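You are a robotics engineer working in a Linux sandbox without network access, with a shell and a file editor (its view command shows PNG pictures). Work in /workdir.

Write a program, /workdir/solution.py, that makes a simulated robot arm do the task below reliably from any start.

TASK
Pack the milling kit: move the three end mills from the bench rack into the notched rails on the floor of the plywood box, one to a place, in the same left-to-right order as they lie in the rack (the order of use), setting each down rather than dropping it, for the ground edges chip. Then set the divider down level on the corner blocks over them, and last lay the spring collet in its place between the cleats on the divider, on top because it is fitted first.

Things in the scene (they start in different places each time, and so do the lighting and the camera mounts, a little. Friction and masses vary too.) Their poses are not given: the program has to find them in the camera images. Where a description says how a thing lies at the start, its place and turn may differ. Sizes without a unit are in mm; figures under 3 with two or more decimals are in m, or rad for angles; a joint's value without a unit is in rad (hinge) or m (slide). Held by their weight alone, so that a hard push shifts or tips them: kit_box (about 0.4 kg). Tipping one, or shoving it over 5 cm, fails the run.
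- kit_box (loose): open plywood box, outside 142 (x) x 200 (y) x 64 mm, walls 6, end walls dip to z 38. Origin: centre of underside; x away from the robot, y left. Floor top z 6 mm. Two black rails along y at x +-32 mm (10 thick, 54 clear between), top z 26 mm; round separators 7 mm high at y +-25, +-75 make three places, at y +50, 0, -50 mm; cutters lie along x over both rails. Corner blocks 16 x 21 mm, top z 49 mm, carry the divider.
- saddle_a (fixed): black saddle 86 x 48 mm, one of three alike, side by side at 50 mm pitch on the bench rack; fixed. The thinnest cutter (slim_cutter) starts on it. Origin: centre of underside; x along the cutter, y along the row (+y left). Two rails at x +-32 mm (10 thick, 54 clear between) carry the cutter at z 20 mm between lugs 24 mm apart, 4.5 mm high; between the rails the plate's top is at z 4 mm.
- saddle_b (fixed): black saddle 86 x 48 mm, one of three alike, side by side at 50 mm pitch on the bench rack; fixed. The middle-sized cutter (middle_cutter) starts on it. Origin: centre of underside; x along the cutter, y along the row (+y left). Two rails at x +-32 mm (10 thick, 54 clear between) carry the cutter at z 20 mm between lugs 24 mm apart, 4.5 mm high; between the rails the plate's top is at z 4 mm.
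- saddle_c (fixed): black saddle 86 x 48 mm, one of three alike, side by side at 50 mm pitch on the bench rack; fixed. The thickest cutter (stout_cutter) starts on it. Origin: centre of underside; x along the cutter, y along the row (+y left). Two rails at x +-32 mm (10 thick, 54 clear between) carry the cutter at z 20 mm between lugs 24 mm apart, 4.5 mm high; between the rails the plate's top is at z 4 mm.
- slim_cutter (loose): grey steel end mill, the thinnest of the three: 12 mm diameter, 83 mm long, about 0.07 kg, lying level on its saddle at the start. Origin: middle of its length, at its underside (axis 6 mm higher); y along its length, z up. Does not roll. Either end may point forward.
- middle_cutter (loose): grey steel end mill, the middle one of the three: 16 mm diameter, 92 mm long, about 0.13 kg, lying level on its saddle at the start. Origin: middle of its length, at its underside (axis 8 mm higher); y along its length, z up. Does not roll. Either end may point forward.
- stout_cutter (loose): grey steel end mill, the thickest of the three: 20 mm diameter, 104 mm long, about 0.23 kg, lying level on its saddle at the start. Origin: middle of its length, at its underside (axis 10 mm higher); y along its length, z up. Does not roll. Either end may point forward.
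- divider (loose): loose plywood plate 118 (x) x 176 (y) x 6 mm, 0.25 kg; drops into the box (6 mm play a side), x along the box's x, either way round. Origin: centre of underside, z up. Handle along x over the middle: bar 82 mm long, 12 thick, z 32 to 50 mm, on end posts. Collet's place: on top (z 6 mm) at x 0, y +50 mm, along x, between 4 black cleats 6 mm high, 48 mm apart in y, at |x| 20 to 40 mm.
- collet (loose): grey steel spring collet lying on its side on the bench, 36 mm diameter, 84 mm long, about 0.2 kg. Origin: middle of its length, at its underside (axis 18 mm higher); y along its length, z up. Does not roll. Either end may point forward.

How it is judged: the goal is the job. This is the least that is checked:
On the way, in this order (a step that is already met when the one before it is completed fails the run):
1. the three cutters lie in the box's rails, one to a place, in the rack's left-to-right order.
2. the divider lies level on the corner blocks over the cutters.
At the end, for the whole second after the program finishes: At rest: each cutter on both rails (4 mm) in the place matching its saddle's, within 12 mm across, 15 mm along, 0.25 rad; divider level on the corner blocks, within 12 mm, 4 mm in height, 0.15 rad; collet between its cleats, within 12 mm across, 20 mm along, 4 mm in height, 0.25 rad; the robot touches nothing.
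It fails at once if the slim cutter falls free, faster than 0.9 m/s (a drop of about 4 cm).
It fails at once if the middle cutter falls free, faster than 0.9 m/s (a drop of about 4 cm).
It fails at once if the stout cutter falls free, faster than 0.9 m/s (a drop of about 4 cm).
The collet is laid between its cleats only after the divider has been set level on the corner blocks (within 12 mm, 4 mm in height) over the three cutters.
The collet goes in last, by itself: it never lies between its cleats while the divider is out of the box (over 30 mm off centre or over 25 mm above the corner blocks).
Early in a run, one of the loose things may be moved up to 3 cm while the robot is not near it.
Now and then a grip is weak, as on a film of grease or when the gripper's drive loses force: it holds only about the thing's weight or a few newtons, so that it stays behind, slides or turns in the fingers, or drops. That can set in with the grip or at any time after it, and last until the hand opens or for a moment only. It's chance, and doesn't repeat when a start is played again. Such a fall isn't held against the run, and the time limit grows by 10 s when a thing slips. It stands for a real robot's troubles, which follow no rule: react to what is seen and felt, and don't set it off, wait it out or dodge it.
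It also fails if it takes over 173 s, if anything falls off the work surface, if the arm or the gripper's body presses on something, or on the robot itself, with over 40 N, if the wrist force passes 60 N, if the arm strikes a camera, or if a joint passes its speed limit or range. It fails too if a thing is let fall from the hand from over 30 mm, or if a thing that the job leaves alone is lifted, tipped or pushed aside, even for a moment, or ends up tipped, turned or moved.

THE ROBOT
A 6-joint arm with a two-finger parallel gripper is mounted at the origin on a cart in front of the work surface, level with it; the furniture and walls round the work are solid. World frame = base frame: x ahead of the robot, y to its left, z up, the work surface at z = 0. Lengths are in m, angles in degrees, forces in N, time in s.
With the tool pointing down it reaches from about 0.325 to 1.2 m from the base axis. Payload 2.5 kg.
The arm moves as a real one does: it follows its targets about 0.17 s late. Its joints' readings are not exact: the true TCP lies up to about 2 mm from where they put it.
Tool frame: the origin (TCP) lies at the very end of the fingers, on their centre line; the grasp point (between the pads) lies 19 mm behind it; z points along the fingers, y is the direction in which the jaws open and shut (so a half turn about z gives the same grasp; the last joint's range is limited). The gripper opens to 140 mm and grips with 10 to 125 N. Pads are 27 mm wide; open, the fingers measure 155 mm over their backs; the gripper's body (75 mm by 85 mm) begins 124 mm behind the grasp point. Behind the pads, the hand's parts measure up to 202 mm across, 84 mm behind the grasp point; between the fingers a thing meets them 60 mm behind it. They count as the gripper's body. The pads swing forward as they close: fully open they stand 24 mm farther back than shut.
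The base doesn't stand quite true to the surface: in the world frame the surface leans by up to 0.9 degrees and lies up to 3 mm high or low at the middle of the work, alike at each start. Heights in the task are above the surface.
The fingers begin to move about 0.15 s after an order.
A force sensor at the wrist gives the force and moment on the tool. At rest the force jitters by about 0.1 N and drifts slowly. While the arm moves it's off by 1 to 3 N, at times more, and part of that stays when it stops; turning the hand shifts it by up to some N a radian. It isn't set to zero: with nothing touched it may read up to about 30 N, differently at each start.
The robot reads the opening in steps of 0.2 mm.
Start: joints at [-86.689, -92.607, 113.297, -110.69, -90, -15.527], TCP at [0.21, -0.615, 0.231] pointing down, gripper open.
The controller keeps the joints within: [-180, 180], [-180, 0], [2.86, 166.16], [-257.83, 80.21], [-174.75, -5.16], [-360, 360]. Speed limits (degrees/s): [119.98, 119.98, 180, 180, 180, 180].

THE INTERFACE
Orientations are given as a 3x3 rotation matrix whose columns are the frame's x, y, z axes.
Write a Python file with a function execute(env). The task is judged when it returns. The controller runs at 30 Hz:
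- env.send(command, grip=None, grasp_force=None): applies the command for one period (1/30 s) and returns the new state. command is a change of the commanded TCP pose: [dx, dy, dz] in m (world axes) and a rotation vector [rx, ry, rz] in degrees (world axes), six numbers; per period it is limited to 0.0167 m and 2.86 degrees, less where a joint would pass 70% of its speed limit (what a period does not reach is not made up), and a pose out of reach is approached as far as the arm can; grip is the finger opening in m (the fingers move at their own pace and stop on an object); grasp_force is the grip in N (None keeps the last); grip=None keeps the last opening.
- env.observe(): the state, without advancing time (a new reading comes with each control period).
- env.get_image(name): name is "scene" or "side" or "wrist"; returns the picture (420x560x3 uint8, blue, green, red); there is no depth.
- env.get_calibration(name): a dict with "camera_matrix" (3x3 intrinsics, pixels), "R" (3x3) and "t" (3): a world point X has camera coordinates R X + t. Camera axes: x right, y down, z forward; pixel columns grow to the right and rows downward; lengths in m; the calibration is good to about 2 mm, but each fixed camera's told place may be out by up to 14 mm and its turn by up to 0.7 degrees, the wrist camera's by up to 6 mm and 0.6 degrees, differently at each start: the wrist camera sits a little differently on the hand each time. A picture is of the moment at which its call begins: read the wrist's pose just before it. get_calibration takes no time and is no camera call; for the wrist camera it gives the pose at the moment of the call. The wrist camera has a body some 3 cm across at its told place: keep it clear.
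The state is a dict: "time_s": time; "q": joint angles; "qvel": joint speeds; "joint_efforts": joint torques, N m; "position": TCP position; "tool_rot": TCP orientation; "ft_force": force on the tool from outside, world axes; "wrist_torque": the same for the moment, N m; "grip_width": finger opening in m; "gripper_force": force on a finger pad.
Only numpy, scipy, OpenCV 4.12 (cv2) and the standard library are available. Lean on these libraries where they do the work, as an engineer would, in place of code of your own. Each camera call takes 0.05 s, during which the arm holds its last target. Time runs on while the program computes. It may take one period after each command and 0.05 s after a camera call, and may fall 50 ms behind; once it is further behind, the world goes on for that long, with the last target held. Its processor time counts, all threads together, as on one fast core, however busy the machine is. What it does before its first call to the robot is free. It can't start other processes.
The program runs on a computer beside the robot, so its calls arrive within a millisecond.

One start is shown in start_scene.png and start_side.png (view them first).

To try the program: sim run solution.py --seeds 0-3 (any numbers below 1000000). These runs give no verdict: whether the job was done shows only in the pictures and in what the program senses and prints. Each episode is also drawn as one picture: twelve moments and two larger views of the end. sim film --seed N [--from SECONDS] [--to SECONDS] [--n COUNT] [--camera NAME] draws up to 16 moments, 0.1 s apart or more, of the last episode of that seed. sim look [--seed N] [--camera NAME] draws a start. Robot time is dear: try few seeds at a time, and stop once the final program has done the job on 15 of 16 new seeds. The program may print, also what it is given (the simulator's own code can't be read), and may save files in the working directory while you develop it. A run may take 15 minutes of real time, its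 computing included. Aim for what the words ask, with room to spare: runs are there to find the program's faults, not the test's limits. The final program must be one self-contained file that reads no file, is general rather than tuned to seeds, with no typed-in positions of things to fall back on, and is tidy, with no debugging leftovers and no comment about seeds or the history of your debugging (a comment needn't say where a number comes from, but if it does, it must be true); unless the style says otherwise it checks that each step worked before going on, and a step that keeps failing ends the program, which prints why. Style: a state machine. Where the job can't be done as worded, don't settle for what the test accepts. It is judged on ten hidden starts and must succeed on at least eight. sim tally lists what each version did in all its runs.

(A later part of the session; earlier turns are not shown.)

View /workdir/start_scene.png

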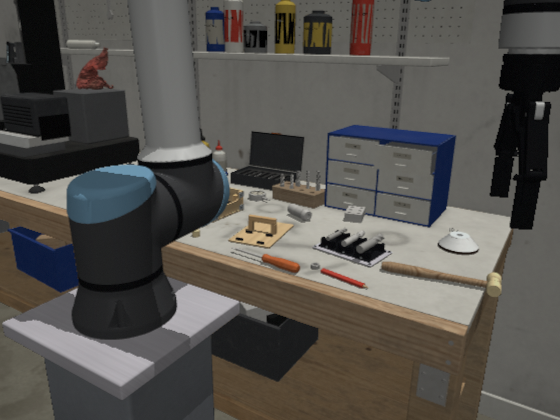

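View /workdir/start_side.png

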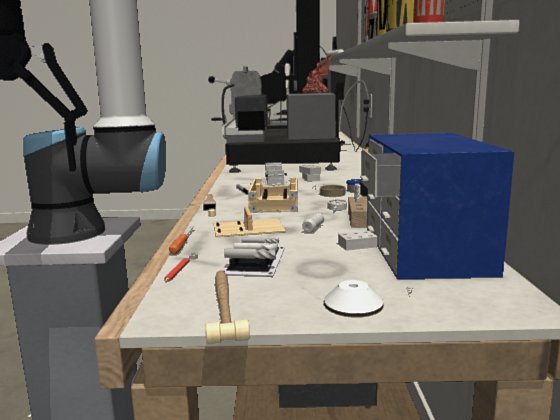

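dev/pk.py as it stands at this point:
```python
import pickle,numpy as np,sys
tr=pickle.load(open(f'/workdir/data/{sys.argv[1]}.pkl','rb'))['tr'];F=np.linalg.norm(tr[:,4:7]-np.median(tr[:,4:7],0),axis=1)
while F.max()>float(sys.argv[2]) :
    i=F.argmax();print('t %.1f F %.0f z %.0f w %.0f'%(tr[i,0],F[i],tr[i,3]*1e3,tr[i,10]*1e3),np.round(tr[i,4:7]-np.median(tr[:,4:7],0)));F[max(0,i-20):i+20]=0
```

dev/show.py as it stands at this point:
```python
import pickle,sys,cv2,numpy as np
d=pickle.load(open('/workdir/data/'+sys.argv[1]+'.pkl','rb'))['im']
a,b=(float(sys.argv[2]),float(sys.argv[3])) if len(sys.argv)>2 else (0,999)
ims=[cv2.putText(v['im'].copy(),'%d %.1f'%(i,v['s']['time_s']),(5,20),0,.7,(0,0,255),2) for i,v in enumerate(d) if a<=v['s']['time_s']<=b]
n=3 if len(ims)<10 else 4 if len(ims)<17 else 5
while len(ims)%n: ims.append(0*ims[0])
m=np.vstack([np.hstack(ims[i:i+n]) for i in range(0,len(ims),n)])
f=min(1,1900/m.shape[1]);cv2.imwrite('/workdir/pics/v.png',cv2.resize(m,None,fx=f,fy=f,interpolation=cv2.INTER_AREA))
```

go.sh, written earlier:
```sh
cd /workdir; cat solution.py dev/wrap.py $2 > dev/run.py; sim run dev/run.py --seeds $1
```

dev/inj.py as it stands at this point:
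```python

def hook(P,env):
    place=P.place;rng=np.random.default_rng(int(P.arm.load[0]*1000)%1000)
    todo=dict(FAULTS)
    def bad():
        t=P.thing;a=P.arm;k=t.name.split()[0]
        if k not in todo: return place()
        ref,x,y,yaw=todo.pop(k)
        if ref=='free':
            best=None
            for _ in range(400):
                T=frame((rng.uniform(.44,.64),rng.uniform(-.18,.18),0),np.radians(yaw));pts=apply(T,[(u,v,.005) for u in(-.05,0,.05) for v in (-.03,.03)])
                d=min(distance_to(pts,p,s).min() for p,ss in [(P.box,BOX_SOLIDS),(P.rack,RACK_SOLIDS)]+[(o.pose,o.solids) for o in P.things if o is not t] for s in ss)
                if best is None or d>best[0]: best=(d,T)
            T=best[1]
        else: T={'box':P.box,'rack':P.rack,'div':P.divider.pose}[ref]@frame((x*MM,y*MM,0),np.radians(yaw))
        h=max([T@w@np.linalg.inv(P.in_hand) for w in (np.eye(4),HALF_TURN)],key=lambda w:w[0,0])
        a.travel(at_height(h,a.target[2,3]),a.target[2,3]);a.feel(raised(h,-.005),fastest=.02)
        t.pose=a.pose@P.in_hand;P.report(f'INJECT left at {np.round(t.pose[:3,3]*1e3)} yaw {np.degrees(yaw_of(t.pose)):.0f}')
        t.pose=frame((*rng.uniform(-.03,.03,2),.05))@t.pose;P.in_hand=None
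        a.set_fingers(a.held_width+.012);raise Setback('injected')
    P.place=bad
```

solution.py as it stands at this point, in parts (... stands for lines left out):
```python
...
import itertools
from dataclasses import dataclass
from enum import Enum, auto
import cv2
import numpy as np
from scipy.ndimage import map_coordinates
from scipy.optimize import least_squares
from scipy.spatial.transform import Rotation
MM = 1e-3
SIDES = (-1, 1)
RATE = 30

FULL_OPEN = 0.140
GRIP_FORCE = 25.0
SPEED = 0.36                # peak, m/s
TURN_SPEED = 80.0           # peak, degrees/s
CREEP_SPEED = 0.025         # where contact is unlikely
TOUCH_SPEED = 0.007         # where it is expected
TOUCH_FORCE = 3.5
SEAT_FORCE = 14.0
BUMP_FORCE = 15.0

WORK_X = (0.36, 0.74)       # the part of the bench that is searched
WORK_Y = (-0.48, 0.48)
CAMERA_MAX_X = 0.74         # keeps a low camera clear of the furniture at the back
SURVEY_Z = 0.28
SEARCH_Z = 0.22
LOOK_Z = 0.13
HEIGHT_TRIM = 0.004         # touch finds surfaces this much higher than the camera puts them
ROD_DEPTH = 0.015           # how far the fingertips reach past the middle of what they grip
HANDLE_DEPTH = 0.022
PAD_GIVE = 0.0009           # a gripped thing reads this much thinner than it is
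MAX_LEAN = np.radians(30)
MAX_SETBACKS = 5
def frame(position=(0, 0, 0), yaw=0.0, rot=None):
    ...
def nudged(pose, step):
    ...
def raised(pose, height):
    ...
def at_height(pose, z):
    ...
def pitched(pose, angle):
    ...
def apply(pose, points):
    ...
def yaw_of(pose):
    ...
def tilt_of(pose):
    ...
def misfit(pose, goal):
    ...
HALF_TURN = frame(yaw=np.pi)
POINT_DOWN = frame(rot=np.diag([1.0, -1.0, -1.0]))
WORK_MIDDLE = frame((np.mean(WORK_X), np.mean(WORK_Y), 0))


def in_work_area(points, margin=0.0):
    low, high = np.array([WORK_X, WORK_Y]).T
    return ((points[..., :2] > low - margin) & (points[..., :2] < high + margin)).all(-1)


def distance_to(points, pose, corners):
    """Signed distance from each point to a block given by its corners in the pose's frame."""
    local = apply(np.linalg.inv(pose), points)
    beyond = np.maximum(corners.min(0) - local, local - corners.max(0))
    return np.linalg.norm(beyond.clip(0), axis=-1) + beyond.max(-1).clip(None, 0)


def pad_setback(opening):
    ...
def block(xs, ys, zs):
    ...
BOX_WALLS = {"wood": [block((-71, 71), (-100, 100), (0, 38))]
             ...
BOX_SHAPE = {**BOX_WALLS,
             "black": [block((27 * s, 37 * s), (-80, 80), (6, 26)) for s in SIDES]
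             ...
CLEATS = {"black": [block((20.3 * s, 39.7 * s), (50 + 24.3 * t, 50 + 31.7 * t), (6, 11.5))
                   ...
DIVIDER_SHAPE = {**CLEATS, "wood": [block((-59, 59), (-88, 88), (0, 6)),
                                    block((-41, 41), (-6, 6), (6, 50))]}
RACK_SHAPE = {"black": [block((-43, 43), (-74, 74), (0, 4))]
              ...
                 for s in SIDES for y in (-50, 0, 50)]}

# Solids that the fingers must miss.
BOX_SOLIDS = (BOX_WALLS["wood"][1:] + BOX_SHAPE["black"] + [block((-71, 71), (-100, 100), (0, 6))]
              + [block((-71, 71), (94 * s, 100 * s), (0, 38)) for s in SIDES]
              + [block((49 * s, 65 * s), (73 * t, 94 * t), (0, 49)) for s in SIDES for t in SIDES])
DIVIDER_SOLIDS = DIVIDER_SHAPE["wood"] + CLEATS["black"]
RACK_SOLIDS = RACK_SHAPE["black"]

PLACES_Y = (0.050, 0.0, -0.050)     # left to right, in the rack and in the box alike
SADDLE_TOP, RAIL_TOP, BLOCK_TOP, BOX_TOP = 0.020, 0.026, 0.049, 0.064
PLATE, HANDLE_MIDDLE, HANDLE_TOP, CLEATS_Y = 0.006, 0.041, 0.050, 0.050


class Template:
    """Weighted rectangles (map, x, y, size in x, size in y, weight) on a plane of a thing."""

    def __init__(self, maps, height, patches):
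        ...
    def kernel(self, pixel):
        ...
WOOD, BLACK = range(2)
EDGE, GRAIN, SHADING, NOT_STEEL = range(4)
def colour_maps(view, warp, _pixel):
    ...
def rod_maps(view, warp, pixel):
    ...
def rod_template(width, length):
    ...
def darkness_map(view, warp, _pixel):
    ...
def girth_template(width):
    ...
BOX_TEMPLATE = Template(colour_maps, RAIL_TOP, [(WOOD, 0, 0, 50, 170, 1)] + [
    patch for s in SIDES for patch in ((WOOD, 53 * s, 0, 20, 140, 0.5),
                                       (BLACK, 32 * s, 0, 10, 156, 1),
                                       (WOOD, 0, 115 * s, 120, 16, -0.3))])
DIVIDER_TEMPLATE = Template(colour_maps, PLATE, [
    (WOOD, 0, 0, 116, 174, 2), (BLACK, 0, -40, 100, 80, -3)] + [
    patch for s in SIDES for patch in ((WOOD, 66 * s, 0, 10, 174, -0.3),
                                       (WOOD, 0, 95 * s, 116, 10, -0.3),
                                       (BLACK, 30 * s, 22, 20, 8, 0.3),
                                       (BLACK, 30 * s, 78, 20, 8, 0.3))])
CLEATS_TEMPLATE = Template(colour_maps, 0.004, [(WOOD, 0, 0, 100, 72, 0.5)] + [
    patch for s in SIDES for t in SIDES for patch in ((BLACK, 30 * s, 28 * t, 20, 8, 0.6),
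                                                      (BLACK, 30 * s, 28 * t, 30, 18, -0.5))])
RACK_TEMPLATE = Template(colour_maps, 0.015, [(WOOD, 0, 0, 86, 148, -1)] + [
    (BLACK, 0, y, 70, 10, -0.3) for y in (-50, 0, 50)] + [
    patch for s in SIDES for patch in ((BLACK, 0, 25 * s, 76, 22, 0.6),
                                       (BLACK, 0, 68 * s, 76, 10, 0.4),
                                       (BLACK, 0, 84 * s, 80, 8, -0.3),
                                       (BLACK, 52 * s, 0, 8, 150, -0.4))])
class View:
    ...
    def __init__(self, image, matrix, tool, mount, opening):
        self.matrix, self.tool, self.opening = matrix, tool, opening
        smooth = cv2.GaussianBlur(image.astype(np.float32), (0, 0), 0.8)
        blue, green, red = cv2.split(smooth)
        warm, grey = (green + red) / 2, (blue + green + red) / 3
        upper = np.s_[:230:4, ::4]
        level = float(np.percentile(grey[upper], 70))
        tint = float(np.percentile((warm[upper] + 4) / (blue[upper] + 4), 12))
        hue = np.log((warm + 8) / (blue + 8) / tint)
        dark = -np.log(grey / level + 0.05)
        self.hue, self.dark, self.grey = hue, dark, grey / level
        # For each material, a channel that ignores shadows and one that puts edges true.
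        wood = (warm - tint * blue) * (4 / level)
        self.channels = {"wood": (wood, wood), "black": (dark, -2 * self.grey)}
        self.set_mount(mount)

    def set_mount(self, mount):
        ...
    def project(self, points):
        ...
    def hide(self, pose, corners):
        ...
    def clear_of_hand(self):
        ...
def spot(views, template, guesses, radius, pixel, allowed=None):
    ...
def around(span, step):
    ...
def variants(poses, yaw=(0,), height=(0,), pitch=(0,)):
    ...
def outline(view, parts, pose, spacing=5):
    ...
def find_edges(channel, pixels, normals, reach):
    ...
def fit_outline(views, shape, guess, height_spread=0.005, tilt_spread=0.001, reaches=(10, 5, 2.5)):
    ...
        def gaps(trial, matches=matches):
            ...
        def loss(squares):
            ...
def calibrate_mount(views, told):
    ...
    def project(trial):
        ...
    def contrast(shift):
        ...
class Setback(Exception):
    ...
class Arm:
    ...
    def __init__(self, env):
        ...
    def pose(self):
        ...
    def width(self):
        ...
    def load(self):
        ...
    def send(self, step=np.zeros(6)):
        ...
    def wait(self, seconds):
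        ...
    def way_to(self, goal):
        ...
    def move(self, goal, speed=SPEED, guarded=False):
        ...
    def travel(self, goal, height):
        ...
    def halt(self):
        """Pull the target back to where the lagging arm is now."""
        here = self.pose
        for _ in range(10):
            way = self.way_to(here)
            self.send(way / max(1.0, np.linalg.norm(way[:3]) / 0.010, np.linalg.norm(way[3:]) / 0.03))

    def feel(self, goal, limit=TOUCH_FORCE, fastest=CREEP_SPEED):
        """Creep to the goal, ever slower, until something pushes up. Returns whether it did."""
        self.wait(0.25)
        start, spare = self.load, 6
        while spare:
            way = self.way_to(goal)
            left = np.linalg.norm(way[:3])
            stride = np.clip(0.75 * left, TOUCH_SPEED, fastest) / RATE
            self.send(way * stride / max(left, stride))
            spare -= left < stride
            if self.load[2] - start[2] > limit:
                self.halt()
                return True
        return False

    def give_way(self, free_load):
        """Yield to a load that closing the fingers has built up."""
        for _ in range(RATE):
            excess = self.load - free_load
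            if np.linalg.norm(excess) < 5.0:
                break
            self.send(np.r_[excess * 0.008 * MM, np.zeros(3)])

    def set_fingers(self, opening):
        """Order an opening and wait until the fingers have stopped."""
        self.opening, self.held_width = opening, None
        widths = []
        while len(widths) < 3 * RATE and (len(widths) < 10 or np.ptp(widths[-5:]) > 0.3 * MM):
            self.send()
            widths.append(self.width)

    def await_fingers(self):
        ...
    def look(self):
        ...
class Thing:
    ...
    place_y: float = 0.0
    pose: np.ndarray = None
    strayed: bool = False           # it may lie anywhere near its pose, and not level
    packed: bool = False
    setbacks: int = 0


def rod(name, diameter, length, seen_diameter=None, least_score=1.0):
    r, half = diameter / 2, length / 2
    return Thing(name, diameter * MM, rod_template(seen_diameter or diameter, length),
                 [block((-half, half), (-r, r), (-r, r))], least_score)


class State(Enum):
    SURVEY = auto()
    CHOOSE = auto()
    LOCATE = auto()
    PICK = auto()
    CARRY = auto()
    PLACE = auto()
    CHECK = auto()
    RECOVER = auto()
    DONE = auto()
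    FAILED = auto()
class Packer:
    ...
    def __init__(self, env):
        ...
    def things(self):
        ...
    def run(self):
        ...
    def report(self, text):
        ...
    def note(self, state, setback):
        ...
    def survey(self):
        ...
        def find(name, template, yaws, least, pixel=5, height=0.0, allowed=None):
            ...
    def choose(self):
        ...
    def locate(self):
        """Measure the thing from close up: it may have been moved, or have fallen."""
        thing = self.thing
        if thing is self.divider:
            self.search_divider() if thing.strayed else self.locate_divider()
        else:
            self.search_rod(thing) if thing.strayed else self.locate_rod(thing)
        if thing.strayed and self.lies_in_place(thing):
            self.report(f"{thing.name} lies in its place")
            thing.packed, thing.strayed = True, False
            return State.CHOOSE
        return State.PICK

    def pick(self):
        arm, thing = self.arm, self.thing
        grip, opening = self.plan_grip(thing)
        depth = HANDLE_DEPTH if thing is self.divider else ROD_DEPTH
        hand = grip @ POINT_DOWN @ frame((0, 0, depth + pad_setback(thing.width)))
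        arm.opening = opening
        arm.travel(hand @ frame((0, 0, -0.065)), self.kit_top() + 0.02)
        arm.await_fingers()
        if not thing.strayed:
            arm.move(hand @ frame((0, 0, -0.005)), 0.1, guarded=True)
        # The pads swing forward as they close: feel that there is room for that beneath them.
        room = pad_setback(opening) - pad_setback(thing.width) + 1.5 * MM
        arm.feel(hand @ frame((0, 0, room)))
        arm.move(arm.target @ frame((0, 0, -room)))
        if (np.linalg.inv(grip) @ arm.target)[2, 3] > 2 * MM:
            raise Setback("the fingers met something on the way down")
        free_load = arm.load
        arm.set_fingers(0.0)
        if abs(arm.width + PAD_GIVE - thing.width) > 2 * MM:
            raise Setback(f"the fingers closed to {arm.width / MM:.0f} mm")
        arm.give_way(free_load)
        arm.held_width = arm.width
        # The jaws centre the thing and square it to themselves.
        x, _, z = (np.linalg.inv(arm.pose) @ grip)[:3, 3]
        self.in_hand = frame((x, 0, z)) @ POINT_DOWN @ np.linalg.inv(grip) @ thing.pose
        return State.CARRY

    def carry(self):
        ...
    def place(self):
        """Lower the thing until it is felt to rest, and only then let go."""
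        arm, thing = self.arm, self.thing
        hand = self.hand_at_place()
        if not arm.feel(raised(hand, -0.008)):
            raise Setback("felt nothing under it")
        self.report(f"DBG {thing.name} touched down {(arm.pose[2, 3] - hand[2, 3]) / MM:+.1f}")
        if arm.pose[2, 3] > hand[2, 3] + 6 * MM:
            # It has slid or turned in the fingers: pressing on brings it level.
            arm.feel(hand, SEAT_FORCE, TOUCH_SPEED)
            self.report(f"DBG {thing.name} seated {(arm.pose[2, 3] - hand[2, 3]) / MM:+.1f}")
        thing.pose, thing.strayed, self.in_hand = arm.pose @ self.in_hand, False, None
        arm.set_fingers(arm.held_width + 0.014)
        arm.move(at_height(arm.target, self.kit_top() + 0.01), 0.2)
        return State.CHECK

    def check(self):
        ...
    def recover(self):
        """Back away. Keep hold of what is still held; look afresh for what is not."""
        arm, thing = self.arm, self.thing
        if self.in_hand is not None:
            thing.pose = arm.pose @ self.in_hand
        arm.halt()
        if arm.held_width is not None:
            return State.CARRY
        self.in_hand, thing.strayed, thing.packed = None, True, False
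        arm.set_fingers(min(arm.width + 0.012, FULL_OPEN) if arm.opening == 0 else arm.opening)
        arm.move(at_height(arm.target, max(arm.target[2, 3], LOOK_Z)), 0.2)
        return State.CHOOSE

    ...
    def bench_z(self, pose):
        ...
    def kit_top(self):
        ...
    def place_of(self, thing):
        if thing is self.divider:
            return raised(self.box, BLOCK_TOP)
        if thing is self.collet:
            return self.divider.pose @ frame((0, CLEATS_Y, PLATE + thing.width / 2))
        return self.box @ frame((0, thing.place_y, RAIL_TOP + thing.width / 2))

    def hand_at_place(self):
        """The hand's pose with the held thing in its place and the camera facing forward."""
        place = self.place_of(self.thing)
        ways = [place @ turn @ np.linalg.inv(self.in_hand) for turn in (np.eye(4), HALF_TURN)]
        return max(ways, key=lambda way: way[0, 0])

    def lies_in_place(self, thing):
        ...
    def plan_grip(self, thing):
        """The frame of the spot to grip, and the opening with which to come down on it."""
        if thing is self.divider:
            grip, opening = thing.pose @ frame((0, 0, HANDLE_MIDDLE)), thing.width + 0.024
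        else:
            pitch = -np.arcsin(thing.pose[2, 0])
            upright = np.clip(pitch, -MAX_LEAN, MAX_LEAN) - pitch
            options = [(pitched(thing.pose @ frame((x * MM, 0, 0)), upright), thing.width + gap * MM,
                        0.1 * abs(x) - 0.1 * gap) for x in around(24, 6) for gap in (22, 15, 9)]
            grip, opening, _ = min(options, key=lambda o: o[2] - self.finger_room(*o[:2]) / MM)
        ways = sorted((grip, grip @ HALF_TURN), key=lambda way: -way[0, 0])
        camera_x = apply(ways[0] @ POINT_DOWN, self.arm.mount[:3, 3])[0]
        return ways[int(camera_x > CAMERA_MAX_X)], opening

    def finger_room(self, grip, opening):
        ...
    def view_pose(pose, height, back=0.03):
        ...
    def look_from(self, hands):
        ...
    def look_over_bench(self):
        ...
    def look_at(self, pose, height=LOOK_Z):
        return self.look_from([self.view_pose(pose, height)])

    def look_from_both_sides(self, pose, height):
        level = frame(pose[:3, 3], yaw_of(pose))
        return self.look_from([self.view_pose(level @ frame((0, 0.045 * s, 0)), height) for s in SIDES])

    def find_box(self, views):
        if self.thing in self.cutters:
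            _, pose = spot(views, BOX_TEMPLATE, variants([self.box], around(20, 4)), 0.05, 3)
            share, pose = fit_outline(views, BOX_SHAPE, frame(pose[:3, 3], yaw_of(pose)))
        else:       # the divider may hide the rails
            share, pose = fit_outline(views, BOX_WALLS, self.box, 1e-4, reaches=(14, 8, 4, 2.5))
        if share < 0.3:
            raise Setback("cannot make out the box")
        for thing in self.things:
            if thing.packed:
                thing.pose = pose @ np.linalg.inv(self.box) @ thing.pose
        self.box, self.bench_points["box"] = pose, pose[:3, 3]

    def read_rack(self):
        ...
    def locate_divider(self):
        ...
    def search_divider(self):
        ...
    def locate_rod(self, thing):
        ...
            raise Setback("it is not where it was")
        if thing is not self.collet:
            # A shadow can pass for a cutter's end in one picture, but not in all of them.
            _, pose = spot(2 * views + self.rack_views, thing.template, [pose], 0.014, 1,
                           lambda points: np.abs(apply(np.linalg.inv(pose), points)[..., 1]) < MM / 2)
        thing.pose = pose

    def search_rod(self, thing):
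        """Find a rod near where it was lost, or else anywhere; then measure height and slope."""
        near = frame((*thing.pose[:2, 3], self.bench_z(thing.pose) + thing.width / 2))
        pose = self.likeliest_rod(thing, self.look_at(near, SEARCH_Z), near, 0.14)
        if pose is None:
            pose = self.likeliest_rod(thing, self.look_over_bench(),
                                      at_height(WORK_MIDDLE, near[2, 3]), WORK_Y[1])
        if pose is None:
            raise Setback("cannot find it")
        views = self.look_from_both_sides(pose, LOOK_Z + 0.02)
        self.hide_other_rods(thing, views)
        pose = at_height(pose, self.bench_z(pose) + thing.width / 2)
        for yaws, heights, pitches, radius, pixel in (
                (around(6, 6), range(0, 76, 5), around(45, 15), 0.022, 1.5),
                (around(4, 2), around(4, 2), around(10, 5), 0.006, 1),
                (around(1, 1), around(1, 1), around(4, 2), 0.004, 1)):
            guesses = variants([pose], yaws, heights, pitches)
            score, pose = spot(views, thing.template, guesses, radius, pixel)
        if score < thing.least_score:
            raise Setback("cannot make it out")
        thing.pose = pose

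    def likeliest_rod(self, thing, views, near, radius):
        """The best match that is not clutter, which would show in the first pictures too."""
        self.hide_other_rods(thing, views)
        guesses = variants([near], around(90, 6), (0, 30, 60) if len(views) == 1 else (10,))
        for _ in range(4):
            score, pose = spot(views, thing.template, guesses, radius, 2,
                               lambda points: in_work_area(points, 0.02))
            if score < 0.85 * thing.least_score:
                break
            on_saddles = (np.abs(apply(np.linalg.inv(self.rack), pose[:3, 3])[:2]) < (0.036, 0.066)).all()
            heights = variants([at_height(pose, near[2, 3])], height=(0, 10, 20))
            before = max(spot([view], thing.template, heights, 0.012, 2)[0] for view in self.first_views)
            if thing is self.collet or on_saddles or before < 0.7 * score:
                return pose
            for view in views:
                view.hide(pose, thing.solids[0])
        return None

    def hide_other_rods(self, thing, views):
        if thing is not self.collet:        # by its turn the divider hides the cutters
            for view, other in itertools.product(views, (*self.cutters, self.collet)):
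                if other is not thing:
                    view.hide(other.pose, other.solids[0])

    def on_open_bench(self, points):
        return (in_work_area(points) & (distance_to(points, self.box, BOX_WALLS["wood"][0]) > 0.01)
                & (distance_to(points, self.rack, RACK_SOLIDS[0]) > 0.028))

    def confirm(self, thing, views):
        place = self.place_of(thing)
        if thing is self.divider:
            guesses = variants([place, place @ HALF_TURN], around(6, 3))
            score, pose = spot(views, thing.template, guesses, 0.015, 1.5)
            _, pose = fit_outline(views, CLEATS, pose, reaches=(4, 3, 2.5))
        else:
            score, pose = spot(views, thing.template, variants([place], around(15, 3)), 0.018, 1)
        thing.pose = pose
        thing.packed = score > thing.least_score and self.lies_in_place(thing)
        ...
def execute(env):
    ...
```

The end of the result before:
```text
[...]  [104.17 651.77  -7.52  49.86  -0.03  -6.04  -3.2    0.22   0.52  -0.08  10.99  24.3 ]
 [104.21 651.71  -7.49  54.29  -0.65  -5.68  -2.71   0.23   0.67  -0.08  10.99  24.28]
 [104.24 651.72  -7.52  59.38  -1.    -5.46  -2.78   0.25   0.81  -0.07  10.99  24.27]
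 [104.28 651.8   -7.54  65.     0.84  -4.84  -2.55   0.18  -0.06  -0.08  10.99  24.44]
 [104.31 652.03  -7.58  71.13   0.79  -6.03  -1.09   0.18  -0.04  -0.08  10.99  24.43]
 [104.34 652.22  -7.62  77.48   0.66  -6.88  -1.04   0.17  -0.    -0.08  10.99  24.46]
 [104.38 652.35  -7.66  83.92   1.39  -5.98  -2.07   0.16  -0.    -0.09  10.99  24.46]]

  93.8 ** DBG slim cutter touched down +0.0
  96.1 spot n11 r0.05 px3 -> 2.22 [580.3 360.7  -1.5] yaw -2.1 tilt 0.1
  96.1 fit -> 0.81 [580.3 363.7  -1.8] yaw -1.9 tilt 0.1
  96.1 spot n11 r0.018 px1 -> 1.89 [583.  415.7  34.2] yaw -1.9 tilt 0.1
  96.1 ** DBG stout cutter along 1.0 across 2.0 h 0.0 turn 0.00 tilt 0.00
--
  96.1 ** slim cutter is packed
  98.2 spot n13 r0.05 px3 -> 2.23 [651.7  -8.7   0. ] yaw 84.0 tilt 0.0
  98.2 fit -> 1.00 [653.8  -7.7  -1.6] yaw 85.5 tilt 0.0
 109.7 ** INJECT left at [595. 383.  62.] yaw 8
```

```bash
cd /workdir; python3 - <<'E'
s=open('solution.py').read()
def rep(a,b,n=1):
    global s
    assert s.count(a)>=1,a
    s=s.replace(a,b)
def cut(a,b,new):
    global s
    i=s.index(a);j=s.index(b,i);s=s[:i]+new+s[j:]
cut("    def give_way(","    def set_fingers(",'''    def close_on(self, width):
        """Close gently, giving way to any load that builds up against a thing that is stuck."""
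        free_load = self.load
        openings = np.arange(width + 7 * MM, width - 2 * MM, -CLOSING_SPEED / RATE)
        for self.opening in [openings[0]] * 2 + list(openings) + [0.0] * 12:
            excess = self.load - free_load
            self.send(np.r_[excess * 0.01 * MM * (np.linalg.norm(excess) > 5.0), np.zeros(3)])

''')
rep('''        free_load = arm.load
        arm.set_fingers(0.0)
''','''        arm.close_on(thing.width)
''')
rep("        arm.give_way(free_load)\n","")
rep('''CREEP_SPEED = 0.025         # where contact is unlikely
TOUCH_SPEED = 0.007         # where it is expected
''','''REACH_SPEED = 0.022         # feeling the way with open fingers, which are springy
CREEP_SPEED = 0.015         # with a thing in them, where contact is unlikely
TOUCH_SPEED = 0.007         # where contact is expected
CLOSING_SPEED = 0.014
''')
rep("def feel(self, goal, limit=TOUCH_FORCE, fastest=CREEP_SPEED):","def feel(self, goal, fastest, limit=TOUCH_FORCE):")
rep("np.clip(0.75 * left,","np.clip(0.85 * left,")
rep("arm.feel(hand @ frame((0, 0, room)))","arm.feel(hand @ frame((0, 0, room)), REACH_SPEED)")
rep("        if not arm.feel(raised(hand, -0.008)):","        arm.move(raised(hand, 0.045), 0.08, guarded=True)\n        if not arm.feel(raised(hand, -0.008), CREEP_SPEED):")
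rep("arm.feel(hand, SEAT_FORCE, TOUCH_SPEED)","arm.feel(hand, TOUCH_SPEED, SEAT_FORCE)")
rep('''        tint = float(np.percentile((warm[upper] + 4) / (blue[upper] + 4), 12))
''','''        ratios = (warm[upper] + 4) / (blue[upper] + 4)
        tint = float(np.percentile(ratios[grey[upper] > 0.55 * level], 15))     # of the bare bench
''')
rep('''RACK_SOLIDS = RACK_SHAPE["black"]
''','''RACK_SOLIDS = RACK_SHAPE["black"]
# The bright strips round and between the saddles, which could pass for cutters.
RACK_STRIPS = ([block((43 * s, 54 * s), (-86, 86), (-4, 1)) for s in SIDES]
               + [block((-54, 54), (a * s, b * s), (-4, 1)) for s in SIDES for a, b in ((74, 86), (24, 26))])
''')
cut("    def search_rod(","    def on_open_bench",'''    def search_rod(self, thing):
        """Find a rod near where it was lost, or else anywhere on the bench."""
        near = frame((*thing.pose[:2, 3], self.bench_z(thing.pose) + thing.width / 2))
        for look, middle, radius, heights in (
                (lambda: self.look_at(near, SEARCH_Z), near, 0.14, (5, 40)),
                (self.look_over_bench, at_height(WORK_MIDDLE, near[2, 3]), WORK_Y[1], (10,))):
            views = self.without_lookalikes(thing, look())
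            for _ in range(3):
                score, pose = spot(views, thing.template, variants([middle], around(90, 6), heights),
                                   radius, 2, lambda points: in_work_area(points, 0.02))
                if score < 0.75 * thing.least_score:
                    break
                if not self.is_clutter(thing, pose, score) and self.measure_rod(thing, pose):
                    return
                for view in views:
                    view.hide(pose, thing.solids[0])
        raise Setback("cannot find it")

    def measure_rod(self, thing, pose):
        """Get a rod's height and slope from two sides. Returns whether it is there at all."""
        views = self.without_lookalikes(thing, self.look_from_both_sides(pose, LOOK_Z + 0.02),
                                        strips=not self.on_saddles(pose))
        pose = at_height(pose, self.bench_z(pose) + thing.width / 2)
        for yaws, heights, pitches, radius, pixel in (
                (around(6, 6), range(0, 76, 5), around(45, 15), 0.022, 1.5),
                (around(4, 2), around(4, 2), around(10, 5), 0.006, 1),
                (around(1, 1), around(1, 1), around(4, 2), 0.004, 1)):
            guesses = variants([pose], yaws, heights, pitches)
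            score, pose = spot(views, thing.template, guesses, radius, pixel)
        if score > thing.least_score:
            # The shading that is matched lies on the rod's upper side, so it reads high.
            thing.pose = raised(pose, -thing.width / 6)
        return score > thing.least_score

    def is_clutter(self, thing, pose, score):
        """Whether a match for a lost cutter already showed in the first pictures."""
        if thing is self.collet or self.on_saddles(pose):
            return False
        guesses = variants([at_height(pose, self.bench_z(pose))], height=(5, 15, 25))
        return any(spot([view], thing.template, guesses, 0.01, 2)[0] > max(0.75 * score, 0.8)
                   for view in self.first_views)

    def without_lookalikes(self, thing, views, strips=True):
        solids = [(self.rack, strip) for strip in RACK_STRIPS if strips]
        if thing is not self.collet:        # by its turn the divider hides the cutters
            solids += [(t.pose, t.solids[0]) for t in (*self.cutters, self.collet) if t is not thing]
        for view, (pose, solid) in itertools.product(views, solids):
            view.hide(pose, solid)
        return views

    def on_saddles(self, pose):
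        x, y, _ = apply(np.linalg.inv(self.rack), pose[:3, 3])
        return abs(x) < 0.036 and abs(y) < 0.066

''')
rep("(1, 0, 0, 1, 1, 0)","") if 0 else None
open('solution.py','w').write(s)
E
sed -i 's/fastest=.02/fastest=.012/; s/a.travel(at_height(h,a.target\[2,3\]),a.target\[2,3\]);/a.travel(at_height(h,a.target[2,3]),a.target[2,3]);ref in("free","rack") and a.move(raised(h,.045));/' dev/inj.py
cat > dev/inj.sh <<'E'
cd /workdir; (cat dev/inj.py; echo "FAULTS=$2") > dev/h.py; bash dev/go.sh $1 dev/h.py | grep -v "h 0.0 turn\|drawn\|1 run"
E
bash dev/inj.sh 27 "{'slim':('free',0,0,55),'collet':('div',10,-48,15)}"; bash dev/inj.sh 25 "{'stout':('box',-45,-10,15),'slim':('rack',5,10,50)}"
```

```text
seed 27: ran (173.35 s, 6.08 s of it while the program computed)
  peaks (forces smoothed over 0.04 s; joint_speed as a share of its limit): {'wrist_N': 41.2, 'joint_speed': 0.58}
  printed:
      25.0 s  DBG stout cutter touched down -0.4
      27.2 s  stout cutter is packed
      43.7 s  DBG middle cutter touched down -0.4
      45.8 s  middle cutter is packed
      64.2 s  INJECT left at [ 444. -175.   11.] yaw 55
      64.6 s  PLACE slim cutter: injected
      69.6 s  DBG slim cutter along 218.9 across 384.3 h 19.4 turn 1.41 tilt 0.54
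      74.9 s  PICK slim cutter: the fingers met something on the way down
      80.7 s  DBG slim cutter along 118.8 across 385.6 h 29.9 turn 1.08 tilt 0.03
      96.7 s  DBG slim cutter touched down -1.2
      98.9 s  slim cutter is packed
     113.9 s  DBG divider touched down -0.3
     115.7 s  DBG divider along 1.3 across 0.2 h 0.6 turn 0.00 tilt 0.00
     115.7 s  divider is packed
     124.2 s  CARRY collet: it slipped out of the fingers
     129.4 s  DBG collet along 62.5 across 302.9 h 54.4 turn 1.02 tilt 0.03
     150.2 s  INJECT left at [597. 204.  72.] yaw 11
     150.6 s  PLACE collet: injected
     155.2 s  DBG collet along 9.1 across 98.8 h 0.3 turn 0.25 tilt 0.05
     170.0 s  DBG collet touched down +2.2
     172.0 s  collet is packed
     172.0 s  the kit is packed
    log r25261_2
seed 25: stopped at 33.93 s: the arm or the gripper's body pressed on something with over 40 N (arm wrist2 on wall_shelf_c0) (33.93 s, 2.88 s of it while the program computed)
  peaks (forces smoothed over 0.04 s; joint_speed as a share of its limit): {'wrist_N': 12.34, 'joint_speed': 0.42}
  printed:
      25.1 s  INJECT left at [535. 355.  72.] yaw 13
      25.4 s  PLACE stout cutter: injected
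      30.0 s  DBG stout cutter along 18.0 across 55.8 h 6.7 turn 0.12 tilt 0.61
    log r17495_2
```

```bash
cd /workdir; awk '$1>64 && $1<81' data/r25261_2.log; awk '$1>25' data/r17495_2.log; python3 dev/pk.py r25261_2 15; python3 dev/show.py r25261_2 64 81; mv pics/v.png pics/w.png;  python3 dev/show.py r17495_2 25 41; python3 -c "
import cv2,numpy as np;cv2.imwrite('pics/v.png',np.vstack([cv2.imread('pics/w.png'),cv2.imread('pics/v.png')]))"
```

View /workdir/pics/v.png

```text
  64.2 ** INJECT left at [ 444. -175.   11.] yaw 55
  64.6 ** PLACE slim cutter: injected
  67.7 spot n62 r0.14 px2 -> 1.35 [ 358.3 -152.7   44.9] yaw 84.0 tilt 0.0
  67.7 spot n3 r0.01 px2 -> 1.00 [ 355.7 -158.5   23.9] yaw 84.0 tilt 0.0
  67.7 spot n3 r0.01 px2 -> 0.95 [ 351.4 -142.    13.9] yaw 84.0 tilt 0.0
  67.7 spot n3 r0.01 px2 -> 0.00 [ 367.2 -163.7    3.9] yaw 84.0 tilt 0.0
  69.6 spot n336 r0.022 px1.5 -> 1.13 [ 340.1 -166.1   10.2] yaw 78.0 tilt 30.0
  69.6 spot n125 r0.006 px1 -> 1.11 [ 341.5 -164.8   13.3] yaw 76.0 tilt 35.0
  69.6 spot n45 r0.004 px1 -> 1.11 [ 341.1 -166.5   13.3] yaw 77.0 tilt 31.0
  69.6 ** DBG slim cutter along 218.9 across 384.3 h 19.4 turn 1.41 tilt 0.54
  74.9 ** PICK slim cutter: the fingers met something on the way down
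  78.3 spot n62 r0.14 px2 -> 1.34 [ 442.8 -174.4    9.9] yaw 60.0 tilt 0.0
  78.3 spot n3 r0.01 px2 -> 0.15 [ 434.1 -169.4   13.9] yaw 60.0 tilt 0.0
  78.3 spot n3 r0.01 px2 -> 0.10 [ 434.6 -176.6    3.9] yaw 60.0 tilt 0.0
  78.3 spot n3 r0.01 px2 -> 0.00 [ 446.5 -188.     3.9] yaw 60.0 tilt 0.0
  80.7 spot n336 r0.022 px1.5 -> 1.34 [ 441.5 -173.6    4.9] yaw 60.0 tilt 0.0
  80.7 spot n125 r0.006 px1 -> 1.59 [ 441.  -174.5    2.9] yaw 58.0 tilt 0.0
  80.7 spot n45 r0.004 px1 -> 1.60 [ 441.  -174.5    2.9] yaw 58.0 tilt 2.0
  80.7 ** DBG slim cutter along 118.8 across 385.6 h 29.9 turn 1.08 tilt 0.03
  25.1 ** INJECT left at [535. 355.  72.] yaw 13
  25.4 ** PLACE stout cutter: injected
  27.7 spot n62 r0.14 px2 -> 2.04 [556.8 359.5  13.8] yaw 6.0 tilt 0.0
  27.7 spot n3 r0.01 px2 -> 0.00 [547.9 348.5   3.8] yaw 6.0 tilt 0.0
  27.7 spot n3 r0.01 px2 -> 0.00 [547.9 348.5   3.8] yaw 6.0 tilt 0.0
  27.7 spot n3 r0.01 px2 -> -0.61 [555.1 357.3  13.8] yaw 6.0 tilt 0.0
  30.0 spot n336 r0.022 px1.5 -> 1.94 [562.2 358.5  40.8] yaw 6.0 tilt 30.0
  30.0 spot n125 r0.006 px1 -> 1.97 [562.2 358.5  44.8] yaw 6.0 tilt 35.0
  30.0 spot n45 r0.004 px1 -> 1.97 [562.2 358.5  44.8] yaw 5.0 tilt 35.0
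  30.0 ** DBG stout cutter along 18.0 across 55.8 h 6.7 turn 0.12 tilt 0.61
t 63.9 F 52 z -4 w 11 [-18.  14.  47.]
t 86.2 F 30 z -5 w 34 [-9.  8. 27.]
t 74.4 F 17 z 23 w 34 [-2. -3. 17.]
```

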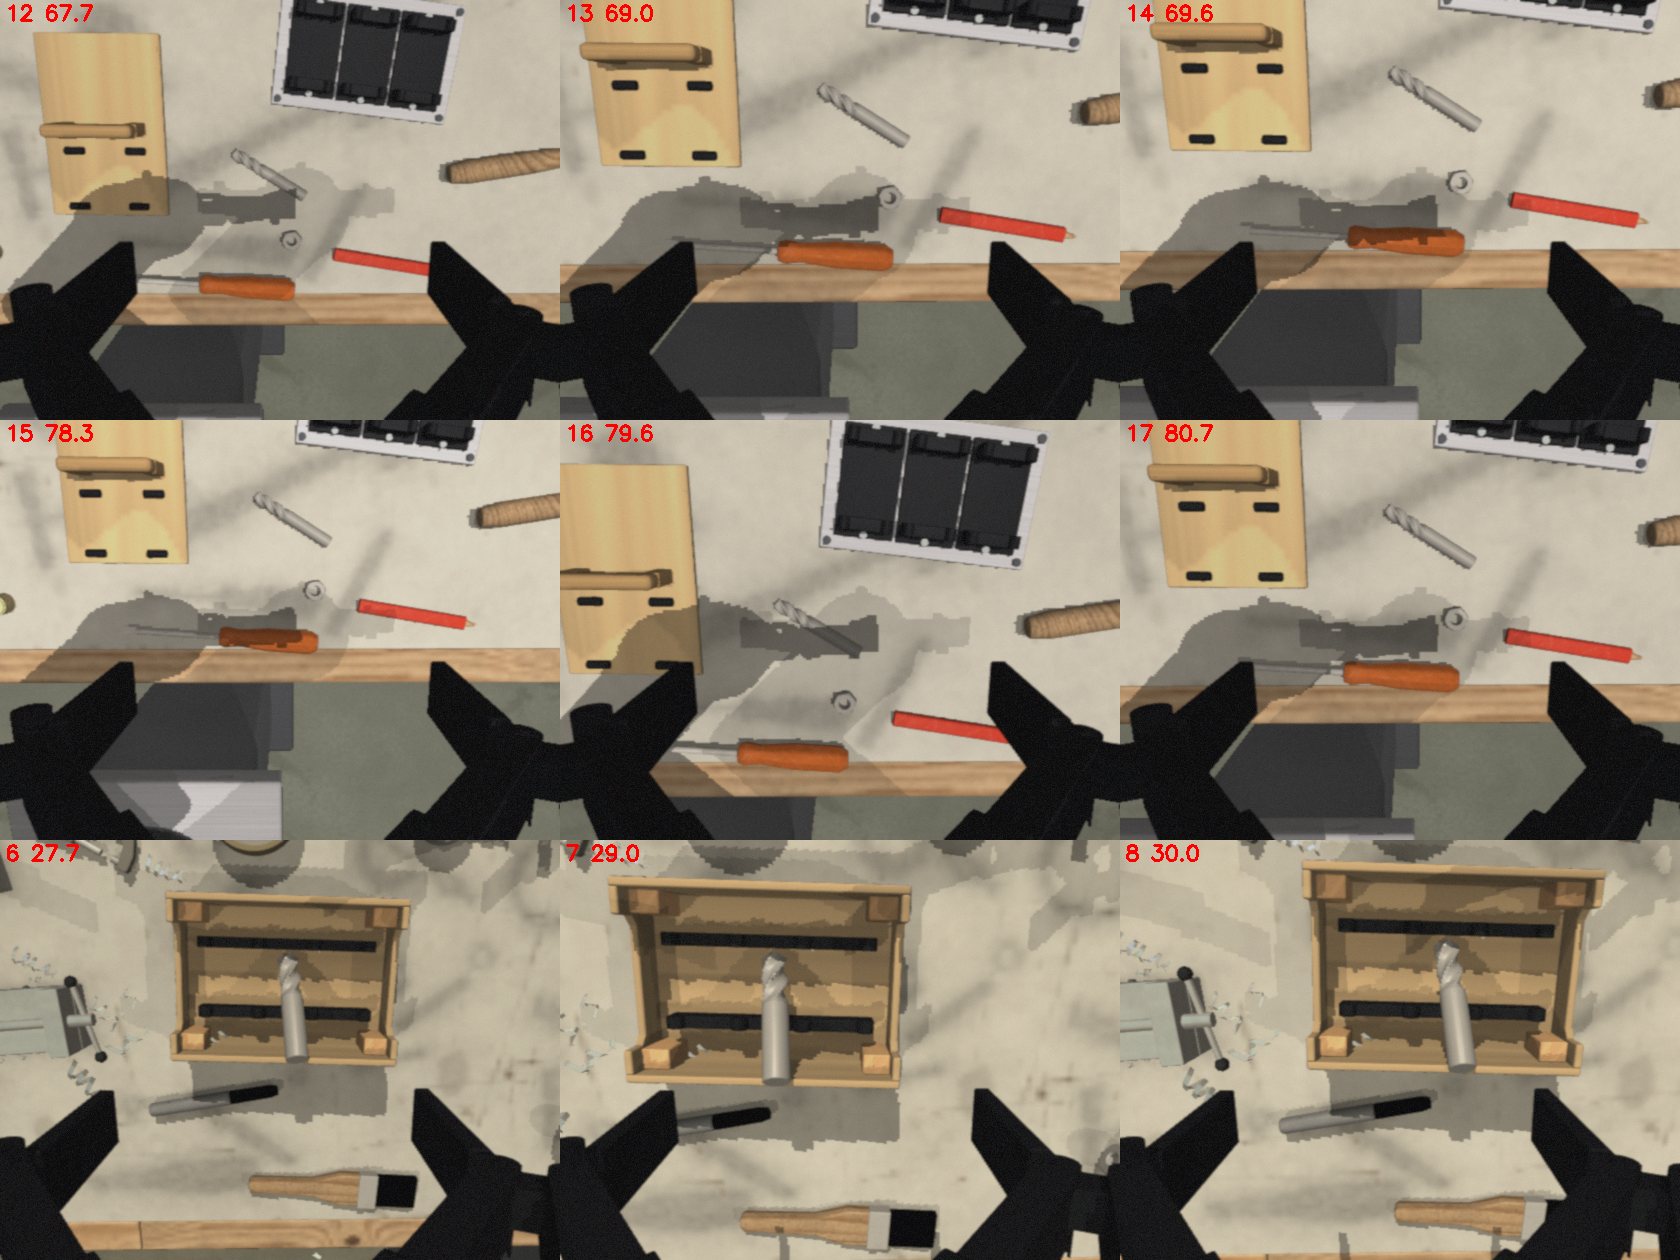

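```bash
cd /workdir; python3 - <<'E'
s=open('solution.py').read()
def rep(a,b,n=1):
    global s
    assert s.count(a)>=1,a
    s=s.replace(a,b)
def cut(a,b,new):
    global s
    i=s.index(a);j=s.index(b,i);s=s[:i]+new+s[j:]
rep("self.is_clutter(thing, pose, score)","self.is_clutter(thing, pose)")
rep("def is_clutter(self, thing, pose, score)","def is_clutter(self, thing, pose)")
cut("        guesses = variants([at_height(pose, self.bench_z(pose))]","    def without_look",'''        guesses = variants([at_height(pose, self.bench_z(pose))], around(4, 4), (5, 15, 25))
        return any(spot([view], thing.template, guesses, 0.012, 2)[0] > 0.65 * thing.least_score
                   for view in self.first_views)

''')
rep("least_score=1.0)","least_score=1.15)")
cut("        level = frame(pose[:3, 3], yaw_of(pose))","    def find_box",'''        middle = self.view_pose(pose, height)
        middle[0, 3] = np.clip(middle[0, 3], WORK_X[0] + 0.04, WORK_X[1] - 0.10)
        aside = frame(yaw=yaw_of(pose))[:3, 1] * 0.045
        return self.look_from([frame(aside * s) @ middle for s in SIDES])

''')
rep('''CAMERA_MAX_X = 0.74         # keeps a low camera clear of the furniture at the back
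''','''CAMERA_MAX_X = 0.74         # keeps a low camera clear of the furniture at the back
WRIST_X = (0.37, 0.69)      # keeps a leaning arm clear of itself and of the wall shelf
WRIST_ABOVE = 0.45
''')
rep('''def distance_to(''','''def within_lean(pose):
    """The pose, turned towards upright as far as it takes for the hand to stand along its z."""
    axis = np.cross(pose[:3, 2], (0, 0, 1))
    axis /= max(np.linalg.norm(axis), 1e-9)
    for turn in np.linspace(0, tilt_of(pose), 15):
        easier = nudged(pose, (0, 0, 0, *(axis * turn)))
        wrist_x = apply(easier, (0, 0, WRIST_ABOVE))[0]
        if tilt_of(easier) < MAX_LEAN and (WRIST_X[0] < wrist_x < WRIST_X[1] or tilt_of(easier) < 0.03):
            break
    return easier


def distance_to(''')
cut("        if thing is self.divider:\n            grip, opening","        ways = sorted((grip",'''        if thing is self.divider:
            grip = within_lean(thing.pose @ frame((0, 0, HANDLE_MIDDLE)))
            opening = thing.width + 0.024
        else:
            # Prefer the middle and a wide opening, unless the fingers lack room there.
            options = [(within_lean(thing.pose @ frame((x * MM, 0, 0))), thing.width + gap * MM,
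                        0.1 * (abs(x) - gap)) for x in around(24, 6) for gap in (22, 15, 9)]
            grip, opening, _ = min(options, key=lambda o: o[2] - self.finger_room(*o[:2]) / MM)
''')
cut("        x, _, z = (np.linalg.inv(arm.pose) @ grip)","        return State.CARRY",'''        relative = np.linalg.inv(grip) @ thing.pose
        gripped = frame((0, 0, -HANDLE_MIDDLE)) if thing is self.divider else frame(relative[:3, 3])
        x, _, z = (np.linalg.inv(arm.pose) @ grip)[:3, 3]
''' .replace("X","X")+'''        self.in_hand = frame((x, 0, z)) @ POINT_DOWN @ relative
''')
rep('''        relative = np.linalg.inv(grip) @ thing.pose
        gripped = frame((0, 0, -HANDLE_MIDDLE)) if thing is self.divider else frame(relative[:3, 3])
        x, _, z = (np.linalg.inv(arm.pose) @ grip)[:3, 3]
        self.in_hand = frame((x, 0, z)) @ POINT_DOWN @ relative
''','''        relative = np.linalg.inv(grip) @ thing.pose
        square = nudged(np.eye(4), (0, 0, 0, np.arctan2(relative[1, 2], relative[2, 2]), 0, 0))
        x, _, z = (np.linalg.inv(arm.pose) @ grip)[:3, 3]
        self.in_hand = frame((x, 0, z)) @ POINT_DOWN @ square @ relative
''')
rep('''        return max(ways, key=lambda way: way[0, 0])
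''','''        return within_lean(max(ways, key=lambda way: way[0, 0]) @ POINT_DOWN) @ POINT_DOWN
''')
open('solution.py','w').write(s)
E
python3 - <<'E'
import sys;sys.path.insert(0,'/workdir')
from solution import *
r=nudged(np.eye(4),(0,0,0,.3,0,0));print(np.round(nudged(np.eye(4),(0,0,0,np.arctan2(r[1,2],r[2,2]),0,0))@r,3))
for x in (.45,.56,.66):
  for p in (-.6,0,.6): print(x,p,np.round(within_lean(pitched(frame((x,0,.03)),p))[:3,2],2))
E
bash dev/inj.sh 25 "{'stout':('box',-45,-10,15),'slim':('rack',5,10,50)}"; bash dev/inj.sh 26 "{'slim':('free',0,0,-70),'divider':('box',-25,5,0)}"
```

```text
[[1. 0. 0. 0.]
 [0. 1. 0. 0.]
 [0. 0. 1. 0.]
 [0. 0. 0. 1.]]
0.45 -0.6 [-0.17  0.    0.99]
0.45 0 [0. 0. 1.]
0.45 0.6 [0.49 0.   0.87]
0.56 -0.6 [-0.42  0.    0.91]
0.56 0 [0. 0. 1.]
0.56 0.6 [0.25 0.   0.97]
0.66 -0.6 [-0.49  0.    0.87]
0.66 0 [0. 0. 1.]
0.66 0.6 [0.04 0.   1.  ]
seed 25: ran (155.68 s, 4.53 s of it while the program computed)
  peaks (forces smoothed over 0.04 s; joint_speed as a share of its limit): {'wrist_N': 21.52, 'joint_speed': 0.6}
  printed:
      24.7 s  INJECT left at [535. 355.  72.] yaw 13
      25.1 s  PLACE stout cutter: injected
      29.7 s  DBG stout cutter along 17.9 across 55.8 h 6.7 turn 0.14 tilt 0.61
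      44.3 s  DBG stout cutter touched down +3.0
      46.5 s  stout cutter is packed
      63.0 s  DBG middle cutter touched down -0.1
      65.2 s  middle cutter is packed
      81.9 s  INJECT left at [ 470. -143.   33.] yaw 45
      82.3 s  PLACE slim cutter: injected
      87.4 s  DBG slim cutter along 95.5 across 459.9 h 14.8 turn 1.06 tilt 0.02
      95.5 s  CARRY slim cutter: it slipped out of the fingers
     100.7 s  DBG slim cutter along 94.8 across 461.4 h 13.8 turn 1.08 tilt 0.05
     117.1 s  DBG slim cutter touched down +5.2
     119.2 s  slim cutter is packed
     134.2 s  DBG divider touched down -1.0
     136.1 s  DBG divider along 1.0 across 0.8 h 0.3 turn 0.00 tilt 0.00
     136.1 s  divider is packed
     152.3 s  DBG collet touched down +2.3
     154.3 s  collet is packed
     154.3 s  the kit is packed
    log r17495_3
seed 26: ran (140.17 s, 3.31 s of it while the program computed)
  peaks (forces smoothed over 0.04 s; joint_speed as a share of its limit): {'wrist_N': 39.51, 'joint_speed': 0.51}
  printed:
      22.9 s  DBG stout cutter touched down -0.1
      25.1 s  stout cutter is packed
      42.6 s  INJECT left at [ 598. -179.   13.] yaw -70
      42.9 s  PLACE slim cutter: injected
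      48.7 s  DBG slim cutter along 158.5 across 39.2 h 23.1 turn 1.27 tilt 0.02
      64.2 s  DBG slim cutter touched down +2.1
      66.3 s  slim cutter is packed
      83.1 s  DBG middle cutter touched down -0.4
      85.3 s  middle cutter is packed
     100.1 s  INJECT left at [ 413. -151.   59.] yaw 5
     100.4 s  PLACE divider: injected
     106.3 s  DBG divider along 27.9 across 6.2 h 5.5 turn 0.00 tilt 0.18
     119.9 s  DBG divider touched down -1.4
     121.8 s  DBG divider along 0.6 across 0.9 h 0.2 turn 0.00 tilt 0.00
     121.8 s  divider is packed
     136.8 s  DBG collet touched down -1.9
     138.8 s  collet is packed
     138.8 s  the kit is packed
    log r33822_1
```

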